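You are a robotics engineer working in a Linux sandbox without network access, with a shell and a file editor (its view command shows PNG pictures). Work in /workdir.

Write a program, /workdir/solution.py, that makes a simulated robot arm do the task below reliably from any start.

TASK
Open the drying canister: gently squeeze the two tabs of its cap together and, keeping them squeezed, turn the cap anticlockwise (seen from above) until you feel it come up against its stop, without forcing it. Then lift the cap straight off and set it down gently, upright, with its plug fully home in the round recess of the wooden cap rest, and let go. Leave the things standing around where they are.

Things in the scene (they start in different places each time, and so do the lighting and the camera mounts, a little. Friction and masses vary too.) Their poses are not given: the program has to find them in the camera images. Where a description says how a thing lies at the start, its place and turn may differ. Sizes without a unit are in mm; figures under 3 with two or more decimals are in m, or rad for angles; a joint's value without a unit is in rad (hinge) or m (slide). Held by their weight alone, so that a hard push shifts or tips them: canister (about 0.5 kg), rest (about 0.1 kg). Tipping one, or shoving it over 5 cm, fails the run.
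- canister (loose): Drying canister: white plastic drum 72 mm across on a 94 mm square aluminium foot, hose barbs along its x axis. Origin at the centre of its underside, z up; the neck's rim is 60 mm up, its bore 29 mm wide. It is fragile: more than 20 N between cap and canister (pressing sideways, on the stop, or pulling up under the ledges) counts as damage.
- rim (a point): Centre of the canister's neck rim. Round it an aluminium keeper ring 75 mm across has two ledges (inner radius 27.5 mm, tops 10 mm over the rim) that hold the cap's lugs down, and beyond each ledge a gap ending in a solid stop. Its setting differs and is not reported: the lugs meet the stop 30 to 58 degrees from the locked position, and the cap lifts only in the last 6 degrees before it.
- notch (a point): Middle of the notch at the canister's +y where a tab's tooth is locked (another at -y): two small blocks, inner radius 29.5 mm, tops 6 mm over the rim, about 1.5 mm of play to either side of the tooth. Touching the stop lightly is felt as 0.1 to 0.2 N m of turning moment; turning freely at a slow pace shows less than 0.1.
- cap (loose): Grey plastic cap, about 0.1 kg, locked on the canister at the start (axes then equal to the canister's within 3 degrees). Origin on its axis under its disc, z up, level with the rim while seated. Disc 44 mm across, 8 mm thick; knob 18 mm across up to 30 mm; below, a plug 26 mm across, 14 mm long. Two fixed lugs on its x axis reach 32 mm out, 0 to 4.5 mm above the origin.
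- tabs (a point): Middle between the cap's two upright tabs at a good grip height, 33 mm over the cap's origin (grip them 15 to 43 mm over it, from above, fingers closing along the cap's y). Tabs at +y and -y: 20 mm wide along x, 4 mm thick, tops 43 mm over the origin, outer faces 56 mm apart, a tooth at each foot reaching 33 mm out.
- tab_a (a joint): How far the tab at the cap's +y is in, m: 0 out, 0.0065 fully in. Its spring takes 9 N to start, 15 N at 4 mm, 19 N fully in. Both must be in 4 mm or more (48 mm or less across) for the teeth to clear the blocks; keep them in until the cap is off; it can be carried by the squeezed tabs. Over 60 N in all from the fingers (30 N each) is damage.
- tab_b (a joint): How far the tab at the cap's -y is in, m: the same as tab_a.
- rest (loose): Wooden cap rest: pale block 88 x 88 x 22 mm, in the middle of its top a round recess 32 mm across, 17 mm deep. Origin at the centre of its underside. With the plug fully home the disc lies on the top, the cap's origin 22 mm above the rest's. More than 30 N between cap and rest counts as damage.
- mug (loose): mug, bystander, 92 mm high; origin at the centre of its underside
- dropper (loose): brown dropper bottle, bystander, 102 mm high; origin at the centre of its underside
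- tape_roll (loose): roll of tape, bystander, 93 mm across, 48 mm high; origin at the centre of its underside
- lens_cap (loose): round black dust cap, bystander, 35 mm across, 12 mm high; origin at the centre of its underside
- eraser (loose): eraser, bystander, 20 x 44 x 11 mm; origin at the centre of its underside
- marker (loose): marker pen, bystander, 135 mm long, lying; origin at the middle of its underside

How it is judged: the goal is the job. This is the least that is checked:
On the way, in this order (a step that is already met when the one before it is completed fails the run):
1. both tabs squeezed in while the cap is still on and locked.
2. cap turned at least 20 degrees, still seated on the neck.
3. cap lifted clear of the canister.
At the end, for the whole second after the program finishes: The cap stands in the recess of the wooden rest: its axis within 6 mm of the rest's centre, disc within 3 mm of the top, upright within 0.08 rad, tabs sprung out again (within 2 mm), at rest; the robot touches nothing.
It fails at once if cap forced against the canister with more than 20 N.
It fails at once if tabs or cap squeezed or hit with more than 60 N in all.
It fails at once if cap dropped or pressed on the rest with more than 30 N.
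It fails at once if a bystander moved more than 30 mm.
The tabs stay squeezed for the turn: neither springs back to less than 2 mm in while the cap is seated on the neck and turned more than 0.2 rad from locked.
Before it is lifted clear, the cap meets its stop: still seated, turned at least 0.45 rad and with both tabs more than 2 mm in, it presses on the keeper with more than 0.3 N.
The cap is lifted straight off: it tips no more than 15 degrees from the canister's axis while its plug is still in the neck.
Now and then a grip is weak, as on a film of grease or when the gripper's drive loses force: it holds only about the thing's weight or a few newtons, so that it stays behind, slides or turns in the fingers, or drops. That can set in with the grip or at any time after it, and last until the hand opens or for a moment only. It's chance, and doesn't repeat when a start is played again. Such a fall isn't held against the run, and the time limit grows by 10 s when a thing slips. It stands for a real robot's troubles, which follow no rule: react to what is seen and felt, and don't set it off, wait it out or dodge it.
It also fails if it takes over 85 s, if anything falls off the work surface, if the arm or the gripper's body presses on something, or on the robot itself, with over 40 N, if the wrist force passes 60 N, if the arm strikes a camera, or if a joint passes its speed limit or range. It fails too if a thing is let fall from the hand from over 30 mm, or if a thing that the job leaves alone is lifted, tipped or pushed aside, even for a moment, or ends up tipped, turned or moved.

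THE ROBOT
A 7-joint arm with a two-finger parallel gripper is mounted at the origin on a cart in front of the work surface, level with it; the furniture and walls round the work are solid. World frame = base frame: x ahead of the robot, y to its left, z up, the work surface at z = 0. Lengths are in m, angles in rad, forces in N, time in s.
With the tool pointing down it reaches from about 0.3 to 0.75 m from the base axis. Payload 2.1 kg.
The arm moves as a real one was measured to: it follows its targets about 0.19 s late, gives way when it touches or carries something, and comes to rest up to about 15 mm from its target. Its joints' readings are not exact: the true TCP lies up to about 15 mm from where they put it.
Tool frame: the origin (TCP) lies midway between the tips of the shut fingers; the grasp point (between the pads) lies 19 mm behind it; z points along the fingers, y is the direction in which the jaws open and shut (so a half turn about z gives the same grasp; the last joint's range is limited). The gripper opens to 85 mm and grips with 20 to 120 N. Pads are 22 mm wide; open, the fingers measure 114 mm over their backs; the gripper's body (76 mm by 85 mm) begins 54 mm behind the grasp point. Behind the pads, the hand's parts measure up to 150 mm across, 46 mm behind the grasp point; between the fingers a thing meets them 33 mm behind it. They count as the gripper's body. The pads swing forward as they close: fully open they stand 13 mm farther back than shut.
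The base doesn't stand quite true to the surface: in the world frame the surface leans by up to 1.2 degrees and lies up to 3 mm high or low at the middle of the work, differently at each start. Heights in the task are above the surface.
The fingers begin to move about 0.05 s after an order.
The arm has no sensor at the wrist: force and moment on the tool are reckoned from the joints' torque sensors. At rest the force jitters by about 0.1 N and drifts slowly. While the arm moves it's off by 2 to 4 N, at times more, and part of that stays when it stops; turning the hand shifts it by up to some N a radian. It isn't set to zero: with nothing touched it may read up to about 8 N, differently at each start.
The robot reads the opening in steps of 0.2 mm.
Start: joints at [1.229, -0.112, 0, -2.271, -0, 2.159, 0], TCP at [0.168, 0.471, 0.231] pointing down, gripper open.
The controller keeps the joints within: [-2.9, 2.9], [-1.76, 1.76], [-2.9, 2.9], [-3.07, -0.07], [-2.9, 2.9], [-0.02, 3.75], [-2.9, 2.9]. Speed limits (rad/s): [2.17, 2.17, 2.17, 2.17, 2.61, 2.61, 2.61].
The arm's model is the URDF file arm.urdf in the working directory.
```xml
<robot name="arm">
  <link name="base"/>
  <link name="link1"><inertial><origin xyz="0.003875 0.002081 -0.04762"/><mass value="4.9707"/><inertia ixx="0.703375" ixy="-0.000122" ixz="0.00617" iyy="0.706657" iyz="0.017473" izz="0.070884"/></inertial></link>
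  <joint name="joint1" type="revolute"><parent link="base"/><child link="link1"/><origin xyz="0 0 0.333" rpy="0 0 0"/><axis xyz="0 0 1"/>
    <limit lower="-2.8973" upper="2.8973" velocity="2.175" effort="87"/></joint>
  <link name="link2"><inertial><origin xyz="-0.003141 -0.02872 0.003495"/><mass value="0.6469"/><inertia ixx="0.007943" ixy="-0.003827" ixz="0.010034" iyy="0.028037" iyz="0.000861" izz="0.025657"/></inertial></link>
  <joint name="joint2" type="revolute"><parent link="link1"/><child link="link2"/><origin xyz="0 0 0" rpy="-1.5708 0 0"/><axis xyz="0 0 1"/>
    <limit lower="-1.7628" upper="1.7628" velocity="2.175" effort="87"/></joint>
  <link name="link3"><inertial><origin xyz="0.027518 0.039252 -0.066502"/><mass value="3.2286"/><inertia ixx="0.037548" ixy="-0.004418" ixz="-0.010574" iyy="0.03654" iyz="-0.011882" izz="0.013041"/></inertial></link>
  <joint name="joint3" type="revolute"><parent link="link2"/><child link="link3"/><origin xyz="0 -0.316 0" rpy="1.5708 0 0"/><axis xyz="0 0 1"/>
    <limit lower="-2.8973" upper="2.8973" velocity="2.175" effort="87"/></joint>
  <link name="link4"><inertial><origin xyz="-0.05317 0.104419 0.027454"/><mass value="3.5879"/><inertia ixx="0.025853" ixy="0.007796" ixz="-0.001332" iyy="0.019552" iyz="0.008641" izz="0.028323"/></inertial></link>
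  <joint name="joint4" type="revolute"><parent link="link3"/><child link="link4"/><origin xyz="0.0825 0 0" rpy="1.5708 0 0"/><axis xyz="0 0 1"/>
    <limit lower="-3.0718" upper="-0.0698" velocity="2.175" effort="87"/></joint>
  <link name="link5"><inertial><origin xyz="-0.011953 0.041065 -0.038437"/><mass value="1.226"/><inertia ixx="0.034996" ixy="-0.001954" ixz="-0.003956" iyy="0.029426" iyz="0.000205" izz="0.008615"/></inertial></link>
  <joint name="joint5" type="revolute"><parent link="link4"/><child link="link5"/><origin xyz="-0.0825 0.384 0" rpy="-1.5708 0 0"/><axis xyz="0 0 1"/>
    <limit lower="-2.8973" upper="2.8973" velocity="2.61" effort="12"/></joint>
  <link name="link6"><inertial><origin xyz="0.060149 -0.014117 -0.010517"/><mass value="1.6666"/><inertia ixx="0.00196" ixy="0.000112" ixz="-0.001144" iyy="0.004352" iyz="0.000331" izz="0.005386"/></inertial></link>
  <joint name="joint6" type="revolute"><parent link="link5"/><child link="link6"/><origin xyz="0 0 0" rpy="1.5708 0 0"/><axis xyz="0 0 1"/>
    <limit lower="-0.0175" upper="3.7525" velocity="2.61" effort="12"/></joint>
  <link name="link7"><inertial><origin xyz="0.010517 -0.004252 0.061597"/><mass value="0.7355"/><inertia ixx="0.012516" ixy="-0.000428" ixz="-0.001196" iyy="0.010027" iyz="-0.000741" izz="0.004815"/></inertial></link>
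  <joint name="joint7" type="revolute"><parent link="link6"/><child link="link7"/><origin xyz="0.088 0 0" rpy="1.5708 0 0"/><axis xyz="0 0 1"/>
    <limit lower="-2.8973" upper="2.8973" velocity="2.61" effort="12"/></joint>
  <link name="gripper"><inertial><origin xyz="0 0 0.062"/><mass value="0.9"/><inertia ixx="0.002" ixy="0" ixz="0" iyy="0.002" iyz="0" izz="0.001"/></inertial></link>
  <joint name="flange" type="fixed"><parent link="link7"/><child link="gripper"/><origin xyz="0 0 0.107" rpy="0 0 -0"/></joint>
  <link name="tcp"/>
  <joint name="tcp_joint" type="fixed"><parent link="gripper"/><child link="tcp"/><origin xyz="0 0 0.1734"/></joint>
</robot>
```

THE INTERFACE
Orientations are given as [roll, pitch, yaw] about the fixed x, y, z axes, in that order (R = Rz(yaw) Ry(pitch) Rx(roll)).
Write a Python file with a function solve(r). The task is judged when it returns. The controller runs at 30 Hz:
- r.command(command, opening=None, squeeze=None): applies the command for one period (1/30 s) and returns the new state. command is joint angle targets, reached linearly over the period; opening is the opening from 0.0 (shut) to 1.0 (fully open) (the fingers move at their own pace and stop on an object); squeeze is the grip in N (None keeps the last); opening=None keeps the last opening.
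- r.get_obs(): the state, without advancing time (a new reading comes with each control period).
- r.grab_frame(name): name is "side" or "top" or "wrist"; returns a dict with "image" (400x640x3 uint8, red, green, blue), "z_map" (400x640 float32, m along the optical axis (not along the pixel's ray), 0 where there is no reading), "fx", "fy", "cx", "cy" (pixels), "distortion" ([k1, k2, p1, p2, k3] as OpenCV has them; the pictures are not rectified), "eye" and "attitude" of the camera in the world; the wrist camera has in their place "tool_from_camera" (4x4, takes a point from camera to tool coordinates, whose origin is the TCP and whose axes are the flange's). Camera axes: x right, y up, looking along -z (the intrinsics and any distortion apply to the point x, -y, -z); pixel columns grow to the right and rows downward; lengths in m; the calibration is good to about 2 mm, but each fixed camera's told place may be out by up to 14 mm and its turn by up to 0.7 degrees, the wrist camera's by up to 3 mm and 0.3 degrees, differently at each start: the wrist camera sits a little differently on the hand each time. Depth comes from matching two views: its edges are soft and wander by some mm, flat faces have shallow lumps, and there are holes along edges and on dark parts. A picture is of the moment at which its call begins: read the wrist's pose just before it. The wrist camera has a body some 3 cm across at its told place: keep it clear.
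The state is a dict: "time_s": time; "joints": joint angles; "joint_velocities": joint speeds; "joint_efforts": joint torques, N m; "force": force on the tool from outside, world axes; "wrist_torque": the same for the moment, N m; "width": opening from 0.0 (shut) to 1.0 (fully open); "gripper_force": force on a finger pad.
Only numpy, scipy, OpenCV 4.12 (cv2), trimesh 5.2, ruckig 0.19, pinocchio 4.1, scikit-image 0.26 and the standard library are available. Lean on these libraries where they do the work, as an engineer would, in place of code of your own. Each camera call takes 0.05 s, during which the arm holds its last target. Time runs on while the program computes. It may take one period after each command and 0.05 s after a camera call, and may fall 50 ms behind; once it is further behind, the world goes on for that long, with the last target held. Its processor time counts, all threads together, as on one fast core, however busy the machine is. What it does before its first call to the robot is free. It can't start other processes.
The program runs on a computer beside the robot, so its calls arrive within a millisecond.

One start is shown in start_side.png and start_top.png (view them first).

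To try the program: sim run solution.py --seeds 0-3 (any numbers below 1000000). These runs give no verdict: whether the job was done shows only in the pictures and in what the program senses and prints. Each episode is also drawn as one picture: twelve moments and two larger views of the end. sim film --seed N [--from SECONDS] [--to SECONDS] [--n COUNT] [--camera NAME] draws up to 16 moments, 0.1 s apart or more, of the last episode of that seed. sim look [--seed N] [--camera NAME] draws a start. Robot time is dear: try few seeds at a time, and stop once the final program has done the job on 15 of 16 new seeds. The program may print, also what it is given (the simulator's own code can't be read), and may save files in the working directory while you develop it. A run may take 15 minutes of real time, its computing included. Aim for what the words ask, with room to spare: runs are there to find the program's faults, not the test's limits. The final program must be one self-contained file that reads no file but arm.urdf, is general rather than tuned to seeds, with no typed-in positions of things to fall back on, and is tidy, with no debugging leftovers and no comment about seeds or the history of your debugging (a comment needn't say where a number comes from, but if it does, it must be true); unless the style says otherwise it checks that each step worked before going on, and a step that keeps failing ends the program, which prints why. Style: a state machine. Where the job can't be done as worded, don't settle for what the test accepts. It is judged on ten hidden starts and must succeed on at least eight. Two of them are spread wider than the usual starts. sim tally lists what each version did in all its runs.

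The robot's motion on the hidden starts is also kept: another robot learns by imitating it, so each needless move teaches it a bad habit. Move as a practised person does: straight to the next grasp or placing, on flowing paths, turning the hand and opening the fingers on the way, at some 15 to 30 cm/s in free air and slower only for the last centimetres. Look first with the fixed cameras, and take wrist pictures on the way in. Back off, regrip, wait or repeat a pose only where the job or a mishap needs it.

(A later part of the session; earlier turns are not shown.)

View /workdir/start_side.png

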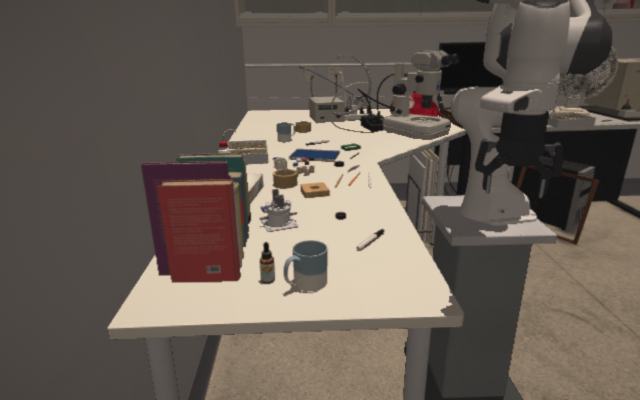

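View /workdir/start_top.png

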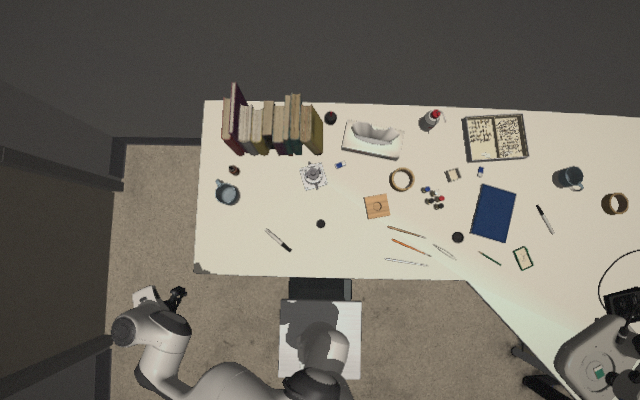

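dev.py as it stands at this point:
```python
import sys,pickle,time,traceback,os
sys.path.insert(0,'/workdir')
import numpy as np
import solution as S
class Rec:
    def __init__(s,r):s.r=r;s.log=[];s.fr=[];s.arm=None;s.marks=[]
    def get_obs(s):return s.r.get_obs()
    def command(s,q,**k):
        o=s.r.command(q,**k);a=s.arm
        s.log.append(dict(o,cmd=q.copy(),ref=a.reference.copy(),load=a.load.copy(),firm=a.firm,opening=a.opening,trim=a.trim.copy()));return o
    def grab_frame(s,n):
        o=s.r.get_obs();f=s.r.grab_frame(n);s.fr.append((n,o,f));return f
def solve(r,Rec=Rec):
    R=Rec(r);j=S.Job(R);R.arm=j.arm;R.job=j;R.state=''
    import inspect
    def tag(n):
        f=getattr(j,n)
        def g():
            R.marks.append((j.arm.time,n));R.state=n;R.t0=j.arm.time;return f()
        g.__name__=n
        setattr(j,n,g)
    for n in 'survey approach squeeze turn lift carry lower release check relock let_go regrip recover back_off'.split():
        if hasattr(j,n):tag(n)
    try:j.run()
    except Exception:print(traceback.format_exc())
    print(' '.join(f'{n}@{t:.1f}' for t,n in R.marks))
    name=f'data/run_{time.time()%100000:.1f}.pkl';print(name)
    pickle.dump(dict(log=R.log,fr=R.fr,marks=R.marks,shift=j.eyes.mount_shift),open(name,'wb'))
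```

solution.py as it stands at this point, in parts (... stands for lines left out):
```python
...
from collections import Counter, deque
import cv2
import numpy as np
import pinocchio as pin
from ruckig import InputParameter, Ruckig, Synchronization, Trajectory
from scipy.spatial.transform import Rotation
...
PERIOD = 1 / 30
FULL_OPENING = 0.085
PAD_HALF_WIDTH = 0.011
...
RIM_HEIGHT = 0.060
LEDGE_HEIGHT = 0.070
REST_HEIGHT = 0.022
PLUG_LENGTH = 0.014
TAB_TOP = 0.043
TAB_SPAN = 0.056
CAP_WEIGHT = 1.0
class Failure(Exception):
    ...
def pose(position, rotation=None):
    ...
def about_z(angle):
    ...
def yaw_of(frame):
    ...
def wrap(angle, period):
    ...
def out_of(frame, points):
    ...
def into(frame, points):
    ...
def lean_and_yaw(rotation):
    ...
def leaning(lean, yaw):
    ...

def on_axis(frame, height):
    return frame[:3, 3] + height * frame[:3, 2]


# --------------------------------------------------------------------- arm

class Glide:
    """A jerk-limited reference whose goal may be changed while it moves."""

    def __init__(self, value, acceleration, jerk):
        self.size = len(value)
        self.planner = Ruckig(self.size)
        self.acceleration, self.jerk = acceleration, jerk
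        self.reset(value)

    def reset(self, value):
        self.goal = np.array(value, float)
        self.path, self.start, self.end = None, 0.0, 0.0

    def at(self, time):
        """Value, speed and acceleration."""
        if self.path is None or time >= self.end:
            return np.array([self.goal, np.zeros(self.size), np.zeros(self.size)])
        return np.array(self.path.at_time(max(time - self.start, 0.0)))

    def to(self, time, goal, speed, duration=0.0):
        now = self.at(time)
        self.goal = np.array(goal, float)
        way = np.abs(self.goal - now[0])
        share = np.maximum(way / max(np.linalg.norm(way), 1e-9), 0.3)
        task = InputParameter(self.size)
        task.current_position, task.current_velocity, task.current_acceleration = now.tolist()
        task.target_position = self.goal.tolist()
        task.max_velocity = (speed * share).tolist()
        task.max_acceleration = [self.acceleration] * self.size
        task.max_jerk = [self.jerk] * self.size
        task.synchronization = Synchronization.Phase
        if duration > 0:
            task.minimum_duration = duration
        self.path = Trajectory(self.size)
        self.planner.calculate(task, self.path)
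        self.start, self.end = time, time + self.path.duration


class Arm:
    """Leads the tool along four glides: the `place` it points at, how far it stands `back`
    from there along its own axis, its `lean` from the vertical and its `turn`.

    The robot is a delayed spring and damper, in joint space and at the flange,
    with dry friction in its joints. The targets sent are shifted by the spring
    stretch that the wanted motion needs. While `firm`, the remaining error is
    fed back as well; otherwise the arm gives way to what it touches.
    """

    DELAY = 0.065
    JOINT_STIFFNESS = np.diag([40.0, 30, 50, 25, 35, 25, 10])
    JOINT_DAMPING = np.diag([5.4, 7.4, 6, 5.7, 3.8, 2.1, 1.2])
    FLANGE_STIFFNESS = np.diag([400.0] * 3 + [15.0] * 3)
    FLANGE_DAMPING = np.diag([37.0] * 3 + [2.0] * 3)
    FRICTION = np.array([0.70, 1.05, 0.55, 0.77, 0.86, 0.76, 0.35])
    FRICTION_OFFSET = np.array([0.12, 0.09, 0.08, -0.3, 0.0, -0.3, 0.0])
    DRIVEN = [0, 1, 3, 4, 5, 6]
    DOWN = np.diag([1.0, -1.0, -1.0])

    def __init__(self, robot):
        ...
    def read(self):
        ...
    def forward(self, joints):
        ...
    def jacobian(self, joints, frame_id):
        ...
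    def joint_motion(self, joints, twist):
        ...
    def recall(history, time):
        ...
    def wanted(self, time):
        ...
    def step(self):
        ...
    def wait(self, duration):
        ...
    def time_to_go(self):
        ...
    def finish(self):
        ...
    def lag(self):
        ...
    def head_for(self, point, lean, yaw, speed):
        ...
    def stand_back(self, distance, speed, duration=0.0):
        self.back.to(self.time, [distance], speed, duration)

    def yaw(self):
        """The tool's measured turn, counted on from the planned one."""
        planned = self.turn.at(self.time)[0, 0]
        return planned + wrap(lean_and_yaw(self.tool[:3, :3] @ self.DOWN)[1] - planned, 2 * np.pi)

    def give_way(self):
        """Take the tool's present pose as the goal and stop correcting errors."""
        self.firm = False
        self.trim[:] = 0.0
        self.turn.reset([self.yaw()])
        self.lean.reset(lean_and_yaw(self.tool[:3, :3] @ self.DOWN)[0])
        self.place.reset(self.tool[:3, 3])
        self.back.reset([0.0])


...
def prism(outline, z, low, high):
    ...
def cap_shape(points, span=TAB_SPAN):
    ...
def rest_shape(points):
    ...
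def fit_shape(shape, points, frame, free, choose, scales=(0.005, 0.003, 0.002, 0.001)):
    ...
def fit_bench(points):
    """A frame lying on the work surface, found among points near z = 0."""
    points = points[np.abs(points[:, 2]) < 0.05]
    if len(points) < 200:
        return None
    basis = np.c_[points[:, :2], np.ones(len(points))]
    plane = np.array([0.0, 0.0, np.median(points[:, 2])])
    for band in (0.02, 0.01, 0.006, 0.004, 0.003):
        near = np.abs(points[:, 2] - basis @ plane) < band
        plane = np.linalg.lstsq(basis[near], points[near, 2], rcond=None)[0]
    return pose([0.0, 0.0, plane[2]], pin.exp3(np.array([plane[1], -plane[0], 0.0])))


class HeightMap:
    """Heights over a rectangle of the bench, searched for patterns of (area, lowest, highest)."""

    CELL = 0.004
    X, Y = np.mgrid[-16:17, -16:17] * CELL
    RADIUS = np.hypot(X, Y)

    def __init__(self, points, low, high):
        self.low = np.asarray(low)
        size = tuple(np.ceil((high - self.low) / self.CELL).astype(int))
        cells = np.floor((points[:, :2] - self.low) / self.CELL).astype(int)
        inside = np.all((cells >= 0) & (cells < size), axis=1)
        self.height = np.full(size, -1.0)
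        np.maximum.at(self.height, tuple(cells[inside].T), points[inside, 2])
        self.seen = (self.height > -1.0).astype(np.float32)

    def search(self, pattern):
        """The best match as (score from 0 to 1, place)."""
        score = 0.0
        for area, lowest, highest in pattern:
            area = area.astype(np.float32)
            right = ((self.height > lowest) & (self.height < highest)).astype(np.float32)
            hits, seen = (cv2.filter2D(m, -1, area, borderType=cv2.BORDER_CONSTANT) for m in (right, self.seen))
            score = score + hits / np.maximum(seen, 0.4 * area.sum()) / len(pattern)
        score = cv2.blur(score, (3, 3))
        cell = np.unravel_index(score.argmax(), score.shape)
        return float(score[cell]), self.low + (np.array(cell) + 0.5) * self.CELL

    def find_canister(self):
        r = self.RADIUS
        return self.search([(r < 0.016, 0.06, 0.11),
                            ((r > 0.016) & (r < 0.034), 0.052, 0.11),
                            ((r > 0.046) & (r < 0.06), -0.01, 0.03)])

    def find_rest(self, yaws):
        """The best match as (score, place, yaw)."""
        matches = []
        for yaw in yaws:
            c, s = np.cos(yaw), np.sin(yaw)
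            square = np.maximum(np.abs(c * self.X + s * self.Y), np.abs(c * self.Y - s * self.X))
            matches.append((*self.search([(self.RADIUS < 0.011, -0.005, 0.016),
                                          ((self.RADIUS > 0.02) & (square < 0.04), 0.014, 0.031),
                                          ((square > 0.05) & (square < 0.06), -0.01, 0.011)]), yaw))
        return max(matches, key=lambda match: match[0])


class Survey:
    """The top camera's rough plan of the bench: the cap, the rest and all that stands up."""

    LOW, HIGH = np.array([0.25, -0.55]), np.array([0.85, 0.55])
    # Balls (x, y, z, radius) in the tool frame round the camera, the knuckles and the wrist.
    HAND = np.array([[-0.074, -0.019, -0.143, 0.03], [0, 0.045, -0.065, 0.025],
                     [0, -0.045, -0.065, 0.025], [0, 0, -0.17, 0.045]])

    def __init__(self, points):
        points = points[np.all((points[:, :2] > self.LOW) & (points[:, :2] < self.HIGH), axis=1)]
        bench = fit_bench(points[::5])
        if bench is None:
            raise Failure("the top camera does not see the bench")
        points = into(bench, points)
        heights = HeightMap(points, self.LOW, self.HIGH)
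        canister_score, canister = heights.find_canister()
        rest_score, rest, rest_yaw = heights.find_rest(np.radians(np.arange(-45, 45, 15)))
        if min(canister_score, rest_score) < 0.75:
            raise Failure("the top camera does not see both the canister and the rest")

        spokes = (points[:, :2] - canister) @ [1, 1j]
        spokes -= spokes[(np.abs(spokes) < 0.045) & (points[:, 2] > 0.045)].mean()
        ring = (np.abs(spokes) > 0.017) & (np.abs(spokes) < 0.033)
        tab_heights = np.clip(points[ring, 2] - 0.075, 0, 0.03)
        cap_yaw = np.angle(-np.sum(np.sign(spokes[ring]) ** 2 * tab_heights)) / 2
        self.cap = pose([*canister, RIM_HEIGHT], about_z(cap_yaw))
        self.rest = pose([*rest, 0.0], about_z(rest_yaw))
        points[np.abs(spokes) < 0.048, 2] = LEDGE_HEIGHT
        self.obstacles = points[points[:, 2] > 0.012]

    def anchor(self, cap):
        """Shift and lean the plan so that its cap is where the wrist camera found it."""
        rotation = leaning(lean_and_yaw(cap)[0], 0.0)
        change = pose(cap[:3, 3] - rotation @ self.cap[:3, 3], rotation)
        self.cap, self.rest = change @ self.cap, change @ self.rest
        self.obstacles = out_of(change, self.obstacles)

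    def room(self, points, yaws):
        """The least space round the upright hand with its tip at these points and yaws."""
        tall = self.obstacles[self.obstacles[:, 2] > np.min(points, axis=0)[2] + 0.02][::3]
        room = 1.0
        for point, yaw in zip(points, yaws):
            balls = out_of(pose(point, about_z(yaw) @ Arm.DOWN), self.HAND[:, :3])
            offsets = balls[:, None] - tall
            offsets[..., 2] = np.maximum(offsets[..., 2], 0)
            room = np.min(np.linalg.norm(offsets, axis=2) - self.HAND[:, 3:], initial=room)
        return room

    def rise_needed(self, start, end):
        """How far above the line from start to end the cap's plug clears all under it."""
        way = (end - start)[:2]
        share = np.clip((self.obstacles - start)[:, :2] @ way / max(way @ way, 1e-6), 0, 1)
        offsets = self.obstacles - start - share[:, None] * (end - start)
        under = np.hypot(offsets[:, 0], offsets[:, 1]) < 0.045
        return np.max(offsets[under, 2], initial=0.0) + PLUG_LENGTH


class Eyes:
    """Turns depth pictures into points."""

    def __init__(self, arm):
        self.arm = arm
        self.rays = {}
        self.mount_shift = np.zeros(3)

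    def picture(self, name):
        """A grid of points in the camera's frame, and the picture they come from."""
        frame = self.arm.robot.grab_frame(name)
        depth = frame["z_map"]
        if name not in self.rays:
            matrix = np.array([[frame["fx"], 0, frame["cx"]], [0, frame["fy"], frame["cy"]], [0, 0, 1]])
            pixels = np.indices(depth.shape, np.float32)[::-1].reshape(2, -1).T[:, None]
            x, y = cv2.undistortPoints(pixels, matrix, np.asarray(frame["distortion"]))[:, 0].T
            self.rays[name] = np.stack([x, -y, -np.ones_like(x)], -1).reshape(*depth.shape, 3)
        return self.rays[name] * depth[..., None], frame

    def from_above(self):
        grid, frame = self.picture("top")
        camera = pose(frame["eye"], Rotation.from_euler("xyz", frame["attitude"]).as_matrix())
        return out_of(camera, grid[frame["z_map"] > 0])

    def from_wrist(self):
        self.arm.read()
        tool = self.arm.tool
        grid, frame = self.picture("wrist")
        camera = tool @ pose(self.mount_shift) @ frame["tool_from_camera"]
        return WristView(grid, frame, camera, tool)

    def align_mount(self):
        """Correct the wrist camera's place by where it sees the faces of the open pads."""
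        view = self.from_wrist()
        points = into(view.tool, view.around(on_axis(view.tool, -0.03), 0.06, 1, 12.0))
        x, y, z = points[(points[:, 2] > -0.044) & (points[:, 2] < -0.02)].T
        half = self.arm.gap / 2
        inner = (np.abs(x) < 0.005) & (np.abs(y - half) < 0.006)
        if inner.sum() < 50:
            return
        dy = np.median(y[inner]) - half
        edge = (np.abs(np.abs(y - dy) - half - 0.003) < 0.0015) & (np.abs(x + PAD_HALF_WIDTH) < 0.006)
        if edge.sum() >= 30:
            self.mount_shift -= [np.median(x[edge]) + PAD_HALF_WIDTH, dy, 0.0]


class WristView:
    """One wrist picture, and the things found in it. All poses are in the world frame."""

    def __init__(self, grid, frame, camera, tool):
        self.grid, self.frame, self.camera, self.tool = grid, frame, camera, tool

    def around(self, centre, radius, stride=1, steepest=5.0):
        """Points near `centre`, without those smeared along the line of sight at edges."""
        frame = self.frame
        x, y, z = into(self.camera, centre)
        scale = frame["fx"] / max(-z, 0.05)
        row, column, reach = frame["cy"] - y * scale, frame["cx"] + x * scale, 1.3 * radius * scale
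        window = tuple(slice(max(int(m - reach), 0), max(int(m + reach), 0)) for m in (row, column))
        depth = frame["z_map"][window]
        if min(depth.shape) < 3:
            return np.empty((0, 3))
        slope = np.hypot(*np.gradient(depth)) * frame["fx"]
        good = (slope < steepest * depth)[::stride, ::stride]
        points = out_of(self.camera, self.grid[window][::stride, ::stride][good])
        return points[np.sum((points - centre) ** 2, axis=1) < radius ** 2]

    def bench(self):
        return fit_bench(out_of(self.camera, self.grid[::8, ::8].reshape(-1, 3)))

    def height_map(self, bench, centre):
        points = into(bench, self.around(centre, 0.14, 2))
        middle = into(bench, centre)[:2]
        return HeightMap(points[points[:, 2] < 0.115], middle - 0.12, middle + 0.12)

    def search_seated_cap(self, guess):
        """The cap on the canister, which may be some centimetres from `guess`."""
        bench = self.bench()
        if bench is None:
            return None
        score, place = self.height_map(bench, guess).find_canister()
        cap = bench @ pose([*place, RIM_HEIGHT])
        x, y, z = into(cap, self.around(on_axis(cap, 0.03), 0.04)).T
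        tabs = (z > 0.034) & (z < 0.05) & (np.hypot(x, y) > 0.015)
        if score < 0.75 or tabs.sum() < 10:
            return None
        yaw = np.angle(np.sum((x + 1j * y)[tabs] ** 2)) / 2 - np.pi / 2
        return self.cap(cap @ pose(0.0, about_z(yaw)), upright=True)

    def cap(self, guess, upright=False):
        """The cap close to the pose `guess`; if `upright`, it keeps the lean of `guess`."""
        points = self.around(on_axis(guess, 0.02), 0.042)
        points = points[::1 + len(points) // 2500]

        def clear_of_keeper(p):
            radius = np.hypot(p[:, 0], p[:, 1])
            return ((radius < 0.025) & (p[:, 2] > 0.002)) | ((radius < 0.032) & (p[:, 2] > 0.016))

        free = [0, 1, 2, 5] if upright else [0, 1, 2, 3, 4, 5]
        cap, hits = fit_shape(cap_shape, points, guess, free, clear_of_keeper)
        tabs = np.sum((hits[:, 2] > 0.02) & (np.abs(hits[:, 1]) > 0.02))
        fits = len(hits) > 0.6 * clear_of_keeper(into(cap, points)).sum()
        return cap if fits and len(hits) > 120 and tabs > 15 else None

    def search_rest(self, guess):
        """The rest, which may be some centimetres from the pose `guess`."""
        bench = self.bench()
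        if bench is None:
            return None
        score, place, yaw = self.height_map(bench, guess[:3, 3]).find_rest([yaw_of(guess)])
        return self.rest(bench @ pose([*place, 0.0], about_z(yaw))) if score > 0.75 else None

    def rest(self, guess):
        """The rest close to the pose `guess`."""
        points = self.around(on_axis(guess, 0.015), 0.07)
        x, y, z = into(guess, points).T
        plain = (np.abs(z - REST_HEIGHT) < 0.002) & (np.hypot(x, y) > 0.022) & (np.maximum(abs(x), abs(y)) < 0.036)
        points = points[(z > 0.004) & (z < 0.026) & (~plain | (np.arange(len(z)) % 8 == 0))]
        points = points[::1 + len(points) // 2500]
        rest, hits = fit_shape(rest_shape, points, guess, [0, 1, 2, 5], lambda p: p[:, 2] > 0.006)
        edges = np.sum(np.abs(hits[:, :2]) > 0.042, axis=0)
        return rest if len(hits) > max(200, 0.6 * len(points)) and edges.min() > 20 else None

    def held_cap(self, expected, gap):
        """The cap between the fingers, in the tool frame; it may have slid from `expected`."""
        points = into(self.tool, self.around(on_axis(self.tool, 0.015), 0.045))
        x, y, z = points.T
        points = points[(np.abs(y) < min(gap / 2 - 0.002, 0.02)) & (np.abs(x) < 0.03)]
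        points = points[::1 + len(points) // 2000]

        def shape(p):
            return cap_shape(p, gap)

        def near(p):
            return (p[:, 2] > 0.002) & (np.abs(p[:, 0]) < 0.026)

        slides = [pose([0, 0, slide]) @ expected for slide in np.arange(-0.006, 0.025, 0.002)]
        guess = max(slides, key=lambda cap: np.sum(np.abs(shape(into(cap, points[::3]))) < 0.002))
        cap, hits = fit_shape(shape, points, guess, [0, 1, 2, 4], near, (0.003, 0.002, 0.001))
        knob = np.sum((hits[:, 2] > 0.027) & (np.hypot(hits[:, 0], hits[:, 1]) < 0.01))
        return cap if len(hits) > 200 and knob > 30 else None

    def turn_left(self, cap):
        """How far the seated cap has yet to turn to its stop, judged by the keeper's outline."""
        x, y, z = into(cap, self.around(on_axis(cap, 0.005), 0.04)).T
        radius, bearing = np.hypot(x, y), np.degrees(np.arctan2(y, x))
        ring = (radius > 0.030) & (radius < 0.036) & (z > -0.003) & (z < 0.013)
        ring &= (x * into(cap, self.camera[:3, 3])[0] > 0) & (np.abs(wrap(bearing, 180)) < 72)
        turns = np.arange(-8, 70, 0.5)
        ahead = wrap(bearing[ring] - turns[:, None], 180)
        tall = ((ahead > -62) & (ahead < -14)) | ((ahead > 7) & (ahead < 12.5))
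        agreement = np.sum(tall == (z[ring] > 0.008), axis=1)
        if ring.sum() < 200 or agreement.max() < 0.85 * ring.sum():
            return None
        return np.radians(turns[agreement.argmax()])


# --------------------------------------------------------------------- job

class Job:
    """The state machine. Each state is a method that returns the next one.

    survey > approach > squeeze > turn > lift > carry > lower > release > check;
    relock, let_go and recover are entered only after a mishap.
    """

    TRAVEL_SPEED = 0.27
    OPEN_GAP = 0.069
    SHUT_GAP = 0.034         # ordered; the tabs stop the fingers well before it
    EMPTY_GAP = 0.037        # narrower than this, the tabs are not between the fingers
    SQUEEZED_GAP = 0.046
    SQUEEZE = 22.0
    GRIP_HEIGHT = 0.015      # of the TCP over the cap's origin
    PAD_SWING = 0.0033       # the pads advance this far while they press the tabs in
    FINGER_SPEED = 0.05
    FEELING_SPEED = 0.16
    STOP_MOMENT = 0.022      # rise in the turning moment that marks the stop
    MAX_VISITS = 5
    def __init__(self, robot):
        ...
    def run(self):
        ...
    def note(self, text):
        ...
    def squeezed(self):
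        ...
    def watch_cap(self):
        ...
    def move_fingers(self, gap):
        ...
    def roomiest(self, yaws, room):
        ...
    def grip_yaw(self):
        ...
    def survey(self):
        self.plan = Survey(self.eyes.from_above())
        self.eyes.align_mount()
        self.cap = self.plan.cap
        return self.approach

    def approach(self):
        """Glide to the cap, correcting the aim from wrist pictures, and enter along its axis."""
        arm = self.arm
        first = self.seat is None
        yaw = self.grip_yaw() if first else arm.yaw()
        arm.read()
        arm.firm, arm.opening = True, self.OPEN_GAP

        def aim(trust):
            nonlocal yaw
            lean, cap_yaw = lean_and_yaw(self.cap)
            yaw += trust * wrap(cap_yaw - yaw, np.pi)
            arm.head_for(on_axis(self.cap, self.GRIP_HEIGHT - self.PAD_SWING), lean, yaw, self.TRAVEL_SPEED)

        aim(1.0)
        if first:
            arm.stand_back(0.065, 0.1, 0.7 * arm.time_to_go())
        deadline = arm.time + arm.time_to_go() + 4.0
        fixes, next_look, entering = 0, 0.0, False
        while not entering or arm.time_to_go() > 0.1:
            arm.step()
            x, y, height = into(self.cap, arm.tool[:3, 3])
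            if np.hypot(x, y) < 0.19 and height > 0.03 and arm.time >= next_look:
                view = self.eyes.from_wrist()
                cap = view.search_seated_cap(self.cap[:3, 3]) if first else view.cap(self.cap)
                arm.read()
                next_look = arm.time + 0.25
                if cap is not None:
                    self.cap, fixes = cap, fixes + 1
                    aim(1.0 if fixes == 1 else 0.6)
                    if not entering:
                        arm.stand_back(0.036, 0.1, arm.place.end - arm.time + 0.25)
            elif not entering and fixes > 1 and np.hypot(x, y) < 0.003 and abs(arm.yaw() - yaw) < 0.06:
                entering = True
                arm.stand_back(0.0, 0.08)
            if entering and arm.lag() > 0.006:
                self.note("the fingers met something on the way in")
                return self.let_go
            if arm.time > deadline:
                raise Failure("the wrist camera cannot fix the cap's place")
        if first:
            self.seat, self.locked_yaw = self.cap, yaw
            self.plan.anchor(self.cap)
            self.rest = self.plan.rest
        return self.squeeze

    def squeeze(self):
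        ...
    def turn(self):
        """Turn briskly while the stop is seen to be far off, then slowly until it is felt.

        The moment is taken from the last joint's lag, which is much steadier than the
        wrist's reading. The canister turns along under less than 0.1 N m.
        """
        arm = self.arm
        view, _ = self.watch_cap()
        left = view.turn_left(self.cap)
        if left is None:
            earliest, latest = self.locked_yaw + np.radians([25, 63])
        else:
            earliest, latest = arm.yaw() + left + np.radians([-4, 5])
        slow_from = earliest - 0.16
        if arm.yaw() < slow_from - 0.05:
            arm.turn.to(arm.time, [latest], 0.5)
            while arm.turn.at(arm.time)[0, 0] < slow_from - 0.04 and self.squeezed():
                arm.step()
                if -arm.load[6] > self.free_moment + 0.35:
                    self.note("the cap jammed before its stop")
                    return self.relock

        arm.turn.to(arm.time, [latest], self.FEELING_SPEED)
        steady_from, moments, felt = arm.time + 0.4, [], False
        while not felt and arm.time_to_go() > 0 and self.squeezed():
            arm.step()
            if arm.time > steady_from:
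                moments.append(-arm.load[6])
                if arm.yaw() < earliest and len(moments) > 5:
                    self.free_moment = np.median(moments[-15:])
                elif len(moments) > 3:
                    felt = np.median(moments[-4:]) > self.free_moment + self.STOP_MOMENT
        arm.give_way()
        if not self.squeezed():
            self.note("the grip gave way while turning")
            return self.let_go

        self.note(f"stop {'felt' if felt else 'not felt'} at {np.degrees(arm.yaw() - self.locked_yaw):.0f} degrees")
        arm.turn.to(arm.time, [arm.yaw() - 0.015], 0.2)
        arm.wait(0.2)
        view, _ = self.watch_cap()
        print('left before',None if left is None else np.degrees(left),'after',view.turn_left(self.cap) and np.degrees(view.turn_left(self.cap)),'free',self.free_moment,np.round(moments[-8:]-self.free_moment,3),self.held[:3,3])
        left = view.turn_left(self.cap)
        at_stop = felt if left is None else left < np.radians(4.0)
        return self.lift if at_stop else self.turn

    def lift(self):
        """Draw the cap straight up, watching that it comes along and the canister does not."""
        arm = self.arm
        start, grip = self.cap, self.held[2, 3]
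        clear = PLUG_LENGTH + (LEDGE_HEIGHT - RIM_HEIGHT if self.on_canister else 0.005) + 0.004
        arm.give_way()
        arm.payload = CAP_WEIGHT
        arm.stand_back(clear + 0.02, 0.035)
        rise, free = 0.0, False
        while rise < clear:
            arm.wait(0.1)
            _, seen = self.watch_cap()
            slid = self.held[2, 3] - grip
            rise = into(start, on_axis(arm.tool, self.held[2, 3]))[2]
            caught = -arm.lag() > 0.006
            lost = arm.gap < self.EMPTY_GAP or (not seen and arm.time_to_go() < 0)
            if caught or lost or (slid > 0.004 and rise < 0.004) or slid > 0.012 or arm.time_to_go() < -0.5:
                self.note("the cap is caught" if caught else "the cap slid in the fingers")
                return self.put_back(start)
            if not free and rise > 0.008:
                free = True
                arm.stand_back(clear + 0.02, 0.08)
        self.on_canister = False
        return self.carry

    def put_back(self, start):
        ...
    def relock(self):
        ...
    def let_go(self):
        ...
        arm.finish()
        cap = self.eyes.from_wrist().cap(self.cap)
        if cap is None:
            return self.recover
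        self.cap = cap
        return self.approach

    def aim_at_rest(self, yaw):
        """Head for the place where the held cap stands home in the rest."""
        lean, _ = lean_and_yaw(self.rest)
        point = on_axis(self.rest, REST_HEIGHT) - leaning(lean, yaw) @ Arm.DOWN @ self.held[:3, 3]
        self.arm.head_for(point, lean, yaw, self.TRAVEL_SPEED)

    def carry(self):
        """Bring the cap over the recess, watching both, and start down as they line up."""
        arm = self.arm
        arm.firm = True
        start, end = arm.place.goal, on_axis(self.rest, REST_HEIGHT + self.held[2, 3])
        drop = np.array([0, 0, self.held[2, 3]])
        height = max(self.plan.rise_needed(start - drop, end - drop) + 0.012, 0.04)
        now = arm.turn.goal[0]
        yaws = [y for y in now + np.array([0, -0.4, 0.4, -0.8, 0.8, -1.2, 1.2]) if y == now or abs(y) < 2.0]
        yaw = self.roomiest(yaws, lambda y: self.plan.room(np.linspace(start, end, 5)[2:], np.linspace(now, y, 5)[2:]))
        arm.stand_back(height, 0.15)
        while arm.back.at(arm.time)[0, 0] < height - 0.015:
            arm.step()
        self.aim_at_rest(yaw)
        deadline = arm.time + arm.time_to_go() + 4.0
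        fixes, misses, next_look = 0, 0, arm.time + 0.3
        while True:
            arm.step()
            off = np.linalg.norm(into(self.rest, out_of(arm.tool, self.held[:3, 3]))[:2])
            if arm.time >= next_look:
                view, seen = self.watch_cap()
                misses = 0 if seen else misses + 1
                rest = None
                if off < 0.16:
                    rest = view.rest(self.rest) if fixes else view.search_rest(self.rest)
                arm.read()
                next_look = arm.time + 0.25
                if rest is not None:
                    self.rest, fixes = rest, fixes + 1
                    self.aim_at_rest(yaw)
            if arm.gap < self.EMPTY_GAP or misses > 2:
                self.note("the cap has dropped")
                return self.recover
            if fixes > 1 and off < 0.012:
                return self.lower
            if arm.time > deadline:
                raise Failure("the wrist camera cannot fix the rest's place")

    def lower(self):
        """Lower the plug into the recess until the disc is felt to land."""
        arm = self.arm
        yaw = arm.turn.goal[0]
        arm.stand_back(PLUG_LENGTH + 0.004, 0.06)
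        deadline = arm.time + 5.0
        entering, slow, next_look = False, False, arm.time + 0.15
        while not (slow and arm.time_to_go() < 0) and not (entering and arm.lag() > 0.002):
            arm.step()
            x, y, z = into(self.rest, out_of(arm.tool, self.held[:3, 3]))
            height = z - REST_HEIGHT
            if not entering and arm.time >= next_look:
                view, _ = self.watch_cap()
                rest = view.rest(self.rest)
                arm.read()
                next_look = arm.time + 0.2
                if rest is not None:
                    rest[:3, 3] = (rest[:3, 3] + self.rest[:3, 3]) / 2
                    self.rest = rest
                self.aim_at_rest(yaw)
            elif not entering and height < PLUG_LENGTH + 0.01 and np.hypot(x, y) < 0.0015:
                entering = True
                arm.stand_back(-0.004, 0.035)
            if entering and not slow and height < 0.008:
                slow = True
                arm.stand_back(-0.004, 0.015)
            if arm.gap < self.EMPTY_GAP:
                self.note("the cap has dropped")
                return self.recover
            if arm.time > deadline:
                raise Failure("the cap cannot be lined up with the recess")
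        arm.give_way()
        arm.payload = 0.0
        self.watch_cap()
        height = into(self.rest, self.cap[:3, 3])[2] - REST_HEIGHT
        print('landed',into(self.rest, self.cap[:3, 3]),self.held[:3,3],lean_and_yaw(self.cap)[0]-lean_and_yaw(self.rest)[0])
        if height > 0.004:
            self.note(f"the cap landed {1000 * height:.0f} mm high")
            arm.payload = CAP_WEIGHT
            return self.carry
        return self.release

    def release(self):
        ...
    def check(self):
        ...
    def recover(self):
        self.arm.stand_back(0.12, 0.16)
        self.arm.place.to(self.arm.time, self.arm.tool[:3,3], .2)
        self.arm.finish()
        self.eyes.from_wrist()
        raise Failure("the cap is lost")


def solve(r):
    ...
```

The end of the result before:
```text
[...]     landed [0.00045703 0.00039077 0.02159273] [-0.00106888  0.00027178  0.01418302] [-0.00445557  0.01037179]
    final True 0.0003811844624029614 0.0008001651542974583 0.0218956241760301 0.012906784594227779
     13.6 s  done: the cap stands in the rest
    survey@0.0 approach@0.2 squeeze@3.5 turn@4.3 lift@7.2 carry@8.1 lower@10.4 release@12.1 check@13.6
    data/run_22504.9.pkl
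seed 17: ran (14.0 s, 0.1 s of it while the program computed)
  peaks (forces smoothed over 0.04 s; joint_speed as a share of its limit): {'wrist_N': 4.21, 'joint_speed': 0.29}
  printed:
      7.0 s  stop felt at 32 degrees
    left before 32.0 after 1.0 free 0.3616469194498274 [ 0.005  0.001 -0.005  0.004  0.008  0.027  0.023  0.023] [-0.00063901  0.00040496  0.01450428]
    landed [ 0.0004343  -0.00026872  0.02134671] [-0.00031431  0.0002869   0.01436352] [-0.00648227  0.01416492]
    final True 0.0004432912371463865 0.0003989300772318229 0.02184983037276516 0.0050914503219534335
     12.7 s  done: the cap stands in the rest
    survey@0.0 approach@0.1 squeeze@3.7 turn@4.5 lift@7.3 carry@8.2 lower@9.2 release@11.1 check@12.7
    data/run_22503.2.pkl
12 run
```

```bash
cd /workdir; cat > gs.py <<'E'
import pickle,glob,sys,numpy as np
for p in sorted(glob.glob('data/run_*'))[-int(sys.argv[1]):]:
    d=pickle.load(open(p,'rb'));L=d['log'];m={n:t for t,n in d['marks']}
    t=np.array([l['time_s'] for l in L]);k=(t>m['turn'])&(t<m.get('release',t[-1]))
    w=np.array([l['width'] for l in L])[k]*85;g=np.array([l['gripper_force'] for l in L])
    print(p,'gap',w.min().round(1),w.max().round(1),'F',g[k].min().round(1),np.median(g[k]).round(1),g.max().round(1))
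E
python gs.py 18
python - <<'E'
s=open('part1.py').read()
a=s.index('class Glide');b=s.index('class Arm')
s=s[:a]+'''class Glide:
    """A jerk-limited reference whose goal may be changed while it moves."""

    def __init__(self, value, acceleration, jerk):
        self.size = len(value)
        self.planner = Ruckig(self.size)
        self.acceleration, self.jerk = acceleration, jerk
        self.reset(value)

    def reset(self, value):
        self.goal = np.array(value, float)
        self.legs, self.end = [], 0.0

    def at(self, time):
        """Value, speed and acceleration."""
        for start, path in self.legs:
            if time < start + path.duration:
                return np.array(path.at_time(max(time - start, 0.0)))
        return np.array([self.goal, np.zeros(self.size), np.zeros(self.size)])

    def add_leg(self, now, goal, speed, duration=0.0, end_speed=0.0):
        self.goal = np.array(goal, float)
        way = (self.goal - now[0]) / max(np.linalg.norm(self.goal - now[0]), 1e-9)
        task = InputParameter(self.size)
        task.current_position, task.current_velocity, task.current_acceleration = now.tolist()
        task.target_position = self.goal.tolist()
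        task.target_velocity = (end_speed * way).tolist()
        task.max_velocity = np.maximum(speed * np.maximum(np.abs(way), 0.3), np.abs(now[1])).tolist()
        task.max_acceleration = [self.acceleration] * self.size
        task.max_jerk = [self.jerk] * self.size
        task.synchronization = Synchronization.Phase
        if duration > 0:
            task.minimum_duration = duration
        path = Trajectory(self.size)
        self.planner.calculate(task, path)
        self.legs.append((self.end, path))
        self.end += path.duration
        return np.array(path.at_time(path.duration))

    def to(self, time, goal, speed, duration=0.0):
        now = self.at(time)
        self.legs, self.end = [], time
        self.add_leg(now, goal, speed, duration)

    def through(self, time, stages):
        """Pass the (goal, speed) stages of a single axis in turn, each slower than the last."""
        now = self.at(time)
        self.legs, self.end = [], time
        for (goal, speed), (_, next_speed) in zip(stages, [*stages[1:], (None, 0.0)]):
            now = self.add_leg(now, [goal], speed, end_speed=next_speed)


'''+s[b:]
s=s.replace('''    def give_way(self):
        """Take the tool's present pose as the goal and stop correcting errors."""''','''    def give_way(self, back=0.0):
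        """Take the tool's present pose as the goal and stop correcting errors."""''')
s=s.replace('''        self.place.reset(self.tool[:3, 3])
        self.back.reset([0.0])''','''        self.place.reset(on_axis(self.tool, back))
        self.back.reset([back])''')
open('part1.py','w').write(s)

s=open('part3.py').read()
def rep(a,b):
    global s
    assert a in s,a
    s=s.replace(a,b)
rep("SQUEEZE = 22.0","SQUEEZE = 20.0")
rep("PAD_SWING = 0.0033 ","PAD_SWING = 0.0028 ")
rep('''        aim(1.0)
        if first:
            arm.stand_back(0.065, 0.1, 0.7 * arm.time_to_go())
''','''        aim(1.0)
''')
rep('''        self.cap = self.plan.cap
''','''        self.cap = self.plan.cap
        self.arm.give_way(back=0.06)
''')
a=s.index("        slow_from = earliest");b=s.index("        while not felt and")
s=s[:a]+'''        slow_from = earliest - 0.13
        stages = [(slow_from, 0.55)] if arm.yaw() < slow_from - 0.05 else []
        arm.turn.through(arm.time, [*stages, (latest, self.FEELING_SPEED)])
        steady_from, moments, felt = arm.turn.legs[-1][0] + (0.25 if stages else 0.45), [], False
'''+s[b:]
rep('''            if arm.time > steady_from:
''','''            if arm.yaw() < earliest and -arm.load[6] > self.free_moment + 0.4:
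                self.note("the cap jammed before its stop")
                return self.relock
            if arm.time > steady_from:
''')
rep('''                if arm.yaw() < earliest and len(moments) > 5:
                    self.free_moment = np.median(moments[-15:])
                elif len(moments) > 3:
                    felt = np.median(moments[-4:]) >''','''                if len(moments) < 7:
                    continue
                if arm.yaw() < earliest:
                    self.free_moment = np.median(moments[-15:])
                else:
                    felt = np.median(moments[-7:]) >''')
rep("arm.yaw() - 0.015]","arm.yaw() - 0.012]")
rep('''        arm.stand_back(clear + 0.02, 0.035)
''','''        height = max(self.carry_height(), clear + 0.008)
        arm.stand_back(height, 0.035)
''')
rep("arm.stand_back(clear + 0.02, 0.08)","arm.stand_back(height, 0.09)")
rep('''        drop = np.array([0, 0, self.held[2, 3]])
        height = max(self.plan.rise_needed(start - drop, end - drop) + 0.012, 0.04)
''','''        height = self.carry_height()
''')
rep('''    def aim_at_rest(self, yaw):''','''    def carry_height(self):
        """How far back from its path the hand must stand for the cap to clear all on the way."""
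        start = self.arm.place.goal - [0, 0, self.held[2, 3]]
        return max(self.plan.rise_needed(start, on_axis(self.rest, REST_HEIGHT)) + 0.013, 0.04)

    def aim_at_rest(self, yaw):''')
rep('''            if arm.time >= next_look:
                view, seen = self.watch_cap()
                misses = 0 if seen else misses + 1
                rest = None
                if off < 0.16:
                    rest = view.rest(self.rest) if fixes else view.search_rest(self.rest)
''','''            if arm.time >= next_look and off < 0.14:
                view, seen = self.watch_cap()
                misses = 0 if seen else misses + 1
                rest = view.rest(self.rest) if fixes else view.search_rest(self.rest)
''')
rep("arm.stand_back(PLUG_LENGTH + 0.004, 0.06)","arm.stand_back(PLUG_LENGTH + 0.003, 0.045)")
rep("entering, slow, next_look = False, False, arm.time + 0.15","entering, next_look = False, arm.time + 0.15")
rep("while not (slow and arm.time_to_go() < 0) and not (entering and arm.lag() > 0.002):","while not entering or (arm.time_to_go() > 0 and arm.lag() < 0.002):")
rep('''                arm.stand_back(-0.004, 0.035)
            if entering and not slow and height < 0.008:
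                slow = True
                arm.stand_back(-0.004, 0.015)
''','''                arm.back.through(arm.time, [(0.004, 0.04), (-0.004, 0.015)])
''')
rep("height < PLUG_LENGTH + 0.01 and","height < PLUG_LENGTH + 0.013 and")
rep('''        self.arm.stand_back(0.12, 0.16)
        self.arm.place.to(self.arm.time, self.arm.tool[:3,3], .2)
''','''        self.arm.place.to(self.arm.time, self.arm.tool[:3,3]*[1,1,0]+[0,0,.13], .2)
''')
open('part3.py','w').write(s)
E
cat > drop.py <<'E'
import sys;sys.path.insert(0,'/workdir')
import dev,numpy as np
class Drop(dev.Rec):
    when=None
    def command(s,q,**k):
        if s.state=='carry':
            if s.when is None:s.when=s.arm.time+np.random.default_rng().uniform(.2,1.0);print('drop at',s.when-s.t0)
        if s.when is not None and s.when<s.arm.time<s.when+.3:k['opening']=.72
        return super().command(q,**k)
def solve(r):dev.solve(r,Drop)
E
cat part1.py part2.py part3.py > solution.py; sim run drop.py --seeds 18-25 | grep -v -e '^ *File' -e '^      '
```

```text
data/run_22169.8.pkl gap 41.4 70.0 F 0.0 22.7 25.8
data/run_22170.4.pkl gap 41.4 70.0 F 0.0 22.5 27.8
data/run_22403.1.pkl gap 41.8 41.8 F 22.6 22.7 23.8
data/run_22406.4.pkl gap 41.8 41.8 F 24.6 24.6 26.7
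data/run_22406.6.pkl gap 41.8 41.8 F 23.5 23.6 25.4
data/run_22407.4.pkl gap 41.6 41.6 F 24.2 24.2 25.3
data/run_22448.7.pkl gap 41.6 41.6 F 22.7 22.7 24.0
data/run_22449.5.pkl gap 41.8 41.8 F 22.7 22.8 24.1
data/run_22457.3.pkl gap 41.6 41.6 F 23.9 23.9 25.7
data/run_22458.0.pkl gap 41.8 41.8 F 23.6 23.7 25.6
data/run_22470.7.pkl gap 41.8 41.8 F 22.9 22.9 23.9
data/run_22479.8.pkl gap 41.6 41.8 F 24.1 24.1 25.4
data/run_22480.3.pkl gap 41.6 41.6 F 23.7 23.7 25.8
data/run_22482.1.pkl gap 41.6 41.6 F 23.8 23.8 27.5
data/run_22492.9.pkl gap 41.6 41.6 F 24.0 24.1 25.6
data/run_22503.2.pkl gap 41.6 41.6 F 22.8 22.9 26.6
data/run_22504.9.pkl gap 41.6 41.6 F 22.7 22.7 23.9
data/run_22511.6.pkl gap 41.6 41.6 F 22.7 22.7 25.1
seed 18: ran (11.97 s, 0.13 s of it while the program computed)
  peaks (forces smoothed over 0.04 s; joint_speed as a share of its limit): {'wrist_N': 3.99, 'joint_speed': 0.35}
  printed:
    left before 56.0 after 0.5 free 0.3658507752253284 [0.005 0.    0.004 0.02  0.027 0.043 0.03  0.035] [-0.00093158  0.00028554  0.01488872]
    drop at 0.9883788257859756
    Traceback (most recent call last):
    solution.Failure: the cap is lost
    
    survey@0.0 approach@0.2 squeeze@3.1 turn@4.0 lift@7.2 carry@8.1 recover@9.6
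    data/run_22612.2.pkl
seed 19: ran (12.0 s, 0.12 s of it while the program computed)
  peaks (forces smoothed over 0.04 s; joint_speed as a share of its limit): {'wrist_N': 4.12, 'joint_speed': 0.27}
  printed:
    left before 41.5 after 0.0 free 0.37201740169092046 [-0.     0.009 -0.     0.016  0.023  0.039  0.031  0.034] [-0.00119804  0.00028399  0.01473804]
    drop at 0.6436888555048945
    Traceback (most recent call last):
    solution.Failure: the cap is lost
    
    survey@0.0 approach@0.2 squeeze@3.4 turn@4.3 lift@7.2 carry@8.1 recover@9.3
    data/run_22612.1.pkl
seed 20: ran (11.47 s, 0.13 s of it while the program computed)
  peaks (forces smoothed over 0.04 s; joint_speed as a share of its limit): {'wrist_N': 4.04, 'joint_speed': 0.25}
  printed:
    left before 39.5 after 0.5 free 0.36690777716679135 [0.003 0.009 0.018 0.029 0.032 0.022 0.039 0.027] [-0.00068155  0.0003522   0.0151751 ]
    drop at 0.27212415202410956
    Traceback (most recent call last):
    solution.Failure: the cap is lost
    
    survey@0.0 approach@0.2 squeeze@3.2 turn@4.1 lift@6.9 carry@7.8 recover@8.6
    data/run_22606.7.pkl
seed 21: ran (12.13 s, 0.13 s of it while the program computed)
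  peaks (forces smoothed over 0.04 s; joint_speed as a share of its limit): {'wrist_N': 4.57, 'joint_speed': 0.26}
  printed:
    left before 58.00000000000001 after 0.5 free 0.37247512325776333 [ 0.    -0.004 -0.003  0.004  0.023  0.028  0.033  0.042] [-0.00055529  0.0002663   0.01433827]
    drop at 0.4748797366905855
    Traceback (most recent call last):
    solution.Failure: the cap is lost
    
    survey@0.0 approach@0.2 squeeze@3.7 turn@4.5 lift@7.8 carry@8.8 recover@9.8
    data/run_22607.1.pkl
seed 22: ran (12.38 s, 0.12 s of it while the program computed)
  peaks (forces smoothed over 0.04 s; joint_speed as a share of its limit): {'wrist_N': 5.65, 'joint_speed': 0.49}
  printed:
    left before 44.5 after 0.5 free 0.36286918840785765 [0.003 0.001 0.009 0.002 0.026 0.045 0.036 0.036] [-0.0005018   0.00019151  0.01506386]
    drop at 0.9753136130742455
     10.0 s  the cap has dropped
    Traceback (most recent call last):
    solution.Failure: the cap is lost
    
    survey@0.0 approach@0.2 squeeze@3.8 turn@4.7 lift@7.6 carry@8.5 lower@9.4 recover@10.0
    data/run_22630.3.pkl
seed 23: ran (11.63 s, 0.13 s of it while the program computed)
  peaks (forces smoothed over 0.04 s; joint_speed as a share of its limit): {'wrist_N': 4.79, 'joint_speed': 0.28}
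  printed:
    left before 33.0 after 1.0 free 0.37002775991823167 [ 0.001 -0.001  0.002  0.013  0.026  0.041  0.054  0.059] [-7.81859084e-04  9.92754657e-05  1.47998384e-02]
    drop at 0.9830352529802413
    Traceback (most recent call last):
    solution.Failure: the cap is lost
    
    survey@0.0 approach@0.2 squeeze@3.5 turn@4.3 lift@6.8 carry@7.7 lower@8.8 recover@9.3
    data/run_22626.4.pkl
seed 24: ran (12.34 s, 0.11 s of it while the program computed)
  peaks (forces smoothed over 0.04 s; joint_speed as a share of its limit): {'wrist_N': 4.49, 'joint_speed': 0.36}
  printed:
    left before 57.5 after 2.0 free 0.36503409707276824 [ 0.001  0.005 -0.001  0.006  0.026  0.036  0.035  0.035] [-0.00069889  0.00015498  0.015032  ]
    drop at 0.542468795476946
     10.0 s  the cap has dropped
    Traceback (most recent call last):
    solution.Failure: the cap is lost
    
    survey@0.0 approach@0.2 squeeze@4.1 turn@4.9 lift@8.0 carry@8.9 lower@9.8 recover@10.0
    data/run_22633.8.pkl
seed 25: ran (11.67 s, 0.11 s of it while the program computed)
  peaks (forces smoothed over 0.04 s; joint_speed as a share of its limit): {'wrist_N': 4.46, 'joint_speed': 0.31}
  printed:
    left before 39.0 after 1.5000000000000002 free 0.3657496302640827 [0.002 0.    0.002 0.022 0.033 0.04  0.043 0.048] [0.00016587 0.00032825 0.01488243]
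    drop at 0.6050744656377463
    Traceback (most recent call last):
    solution.Failure: the cap is lost
    
    survey@0.0 approach@0.2 squeeze@3.2 turn@4.1 lift@6.9 carry@7.8 recover@9.0
    data/run_22631.6.pkl
seed 18 drawn, picture: /workdir/pics/film_54_18.png
seed 19 drawn, picture: /workdir/pics/film_54_19.png
seed 20 drawn, picture: /workdir/pics/film_54_20.png
seed 21 drawn, picture: /workdir/pics/film_54_21.png
seed 22 drawn, picture: /workdir/pics/film_54_22.png
seed 23 drawn, picture: /workdir/pics/film_54_23.png
seed 24 drawn, picture: /workdir/pics/film_54_24.png
seed 25 drawn, picture: /workdir/pics/film_54_25.png
8 run
```

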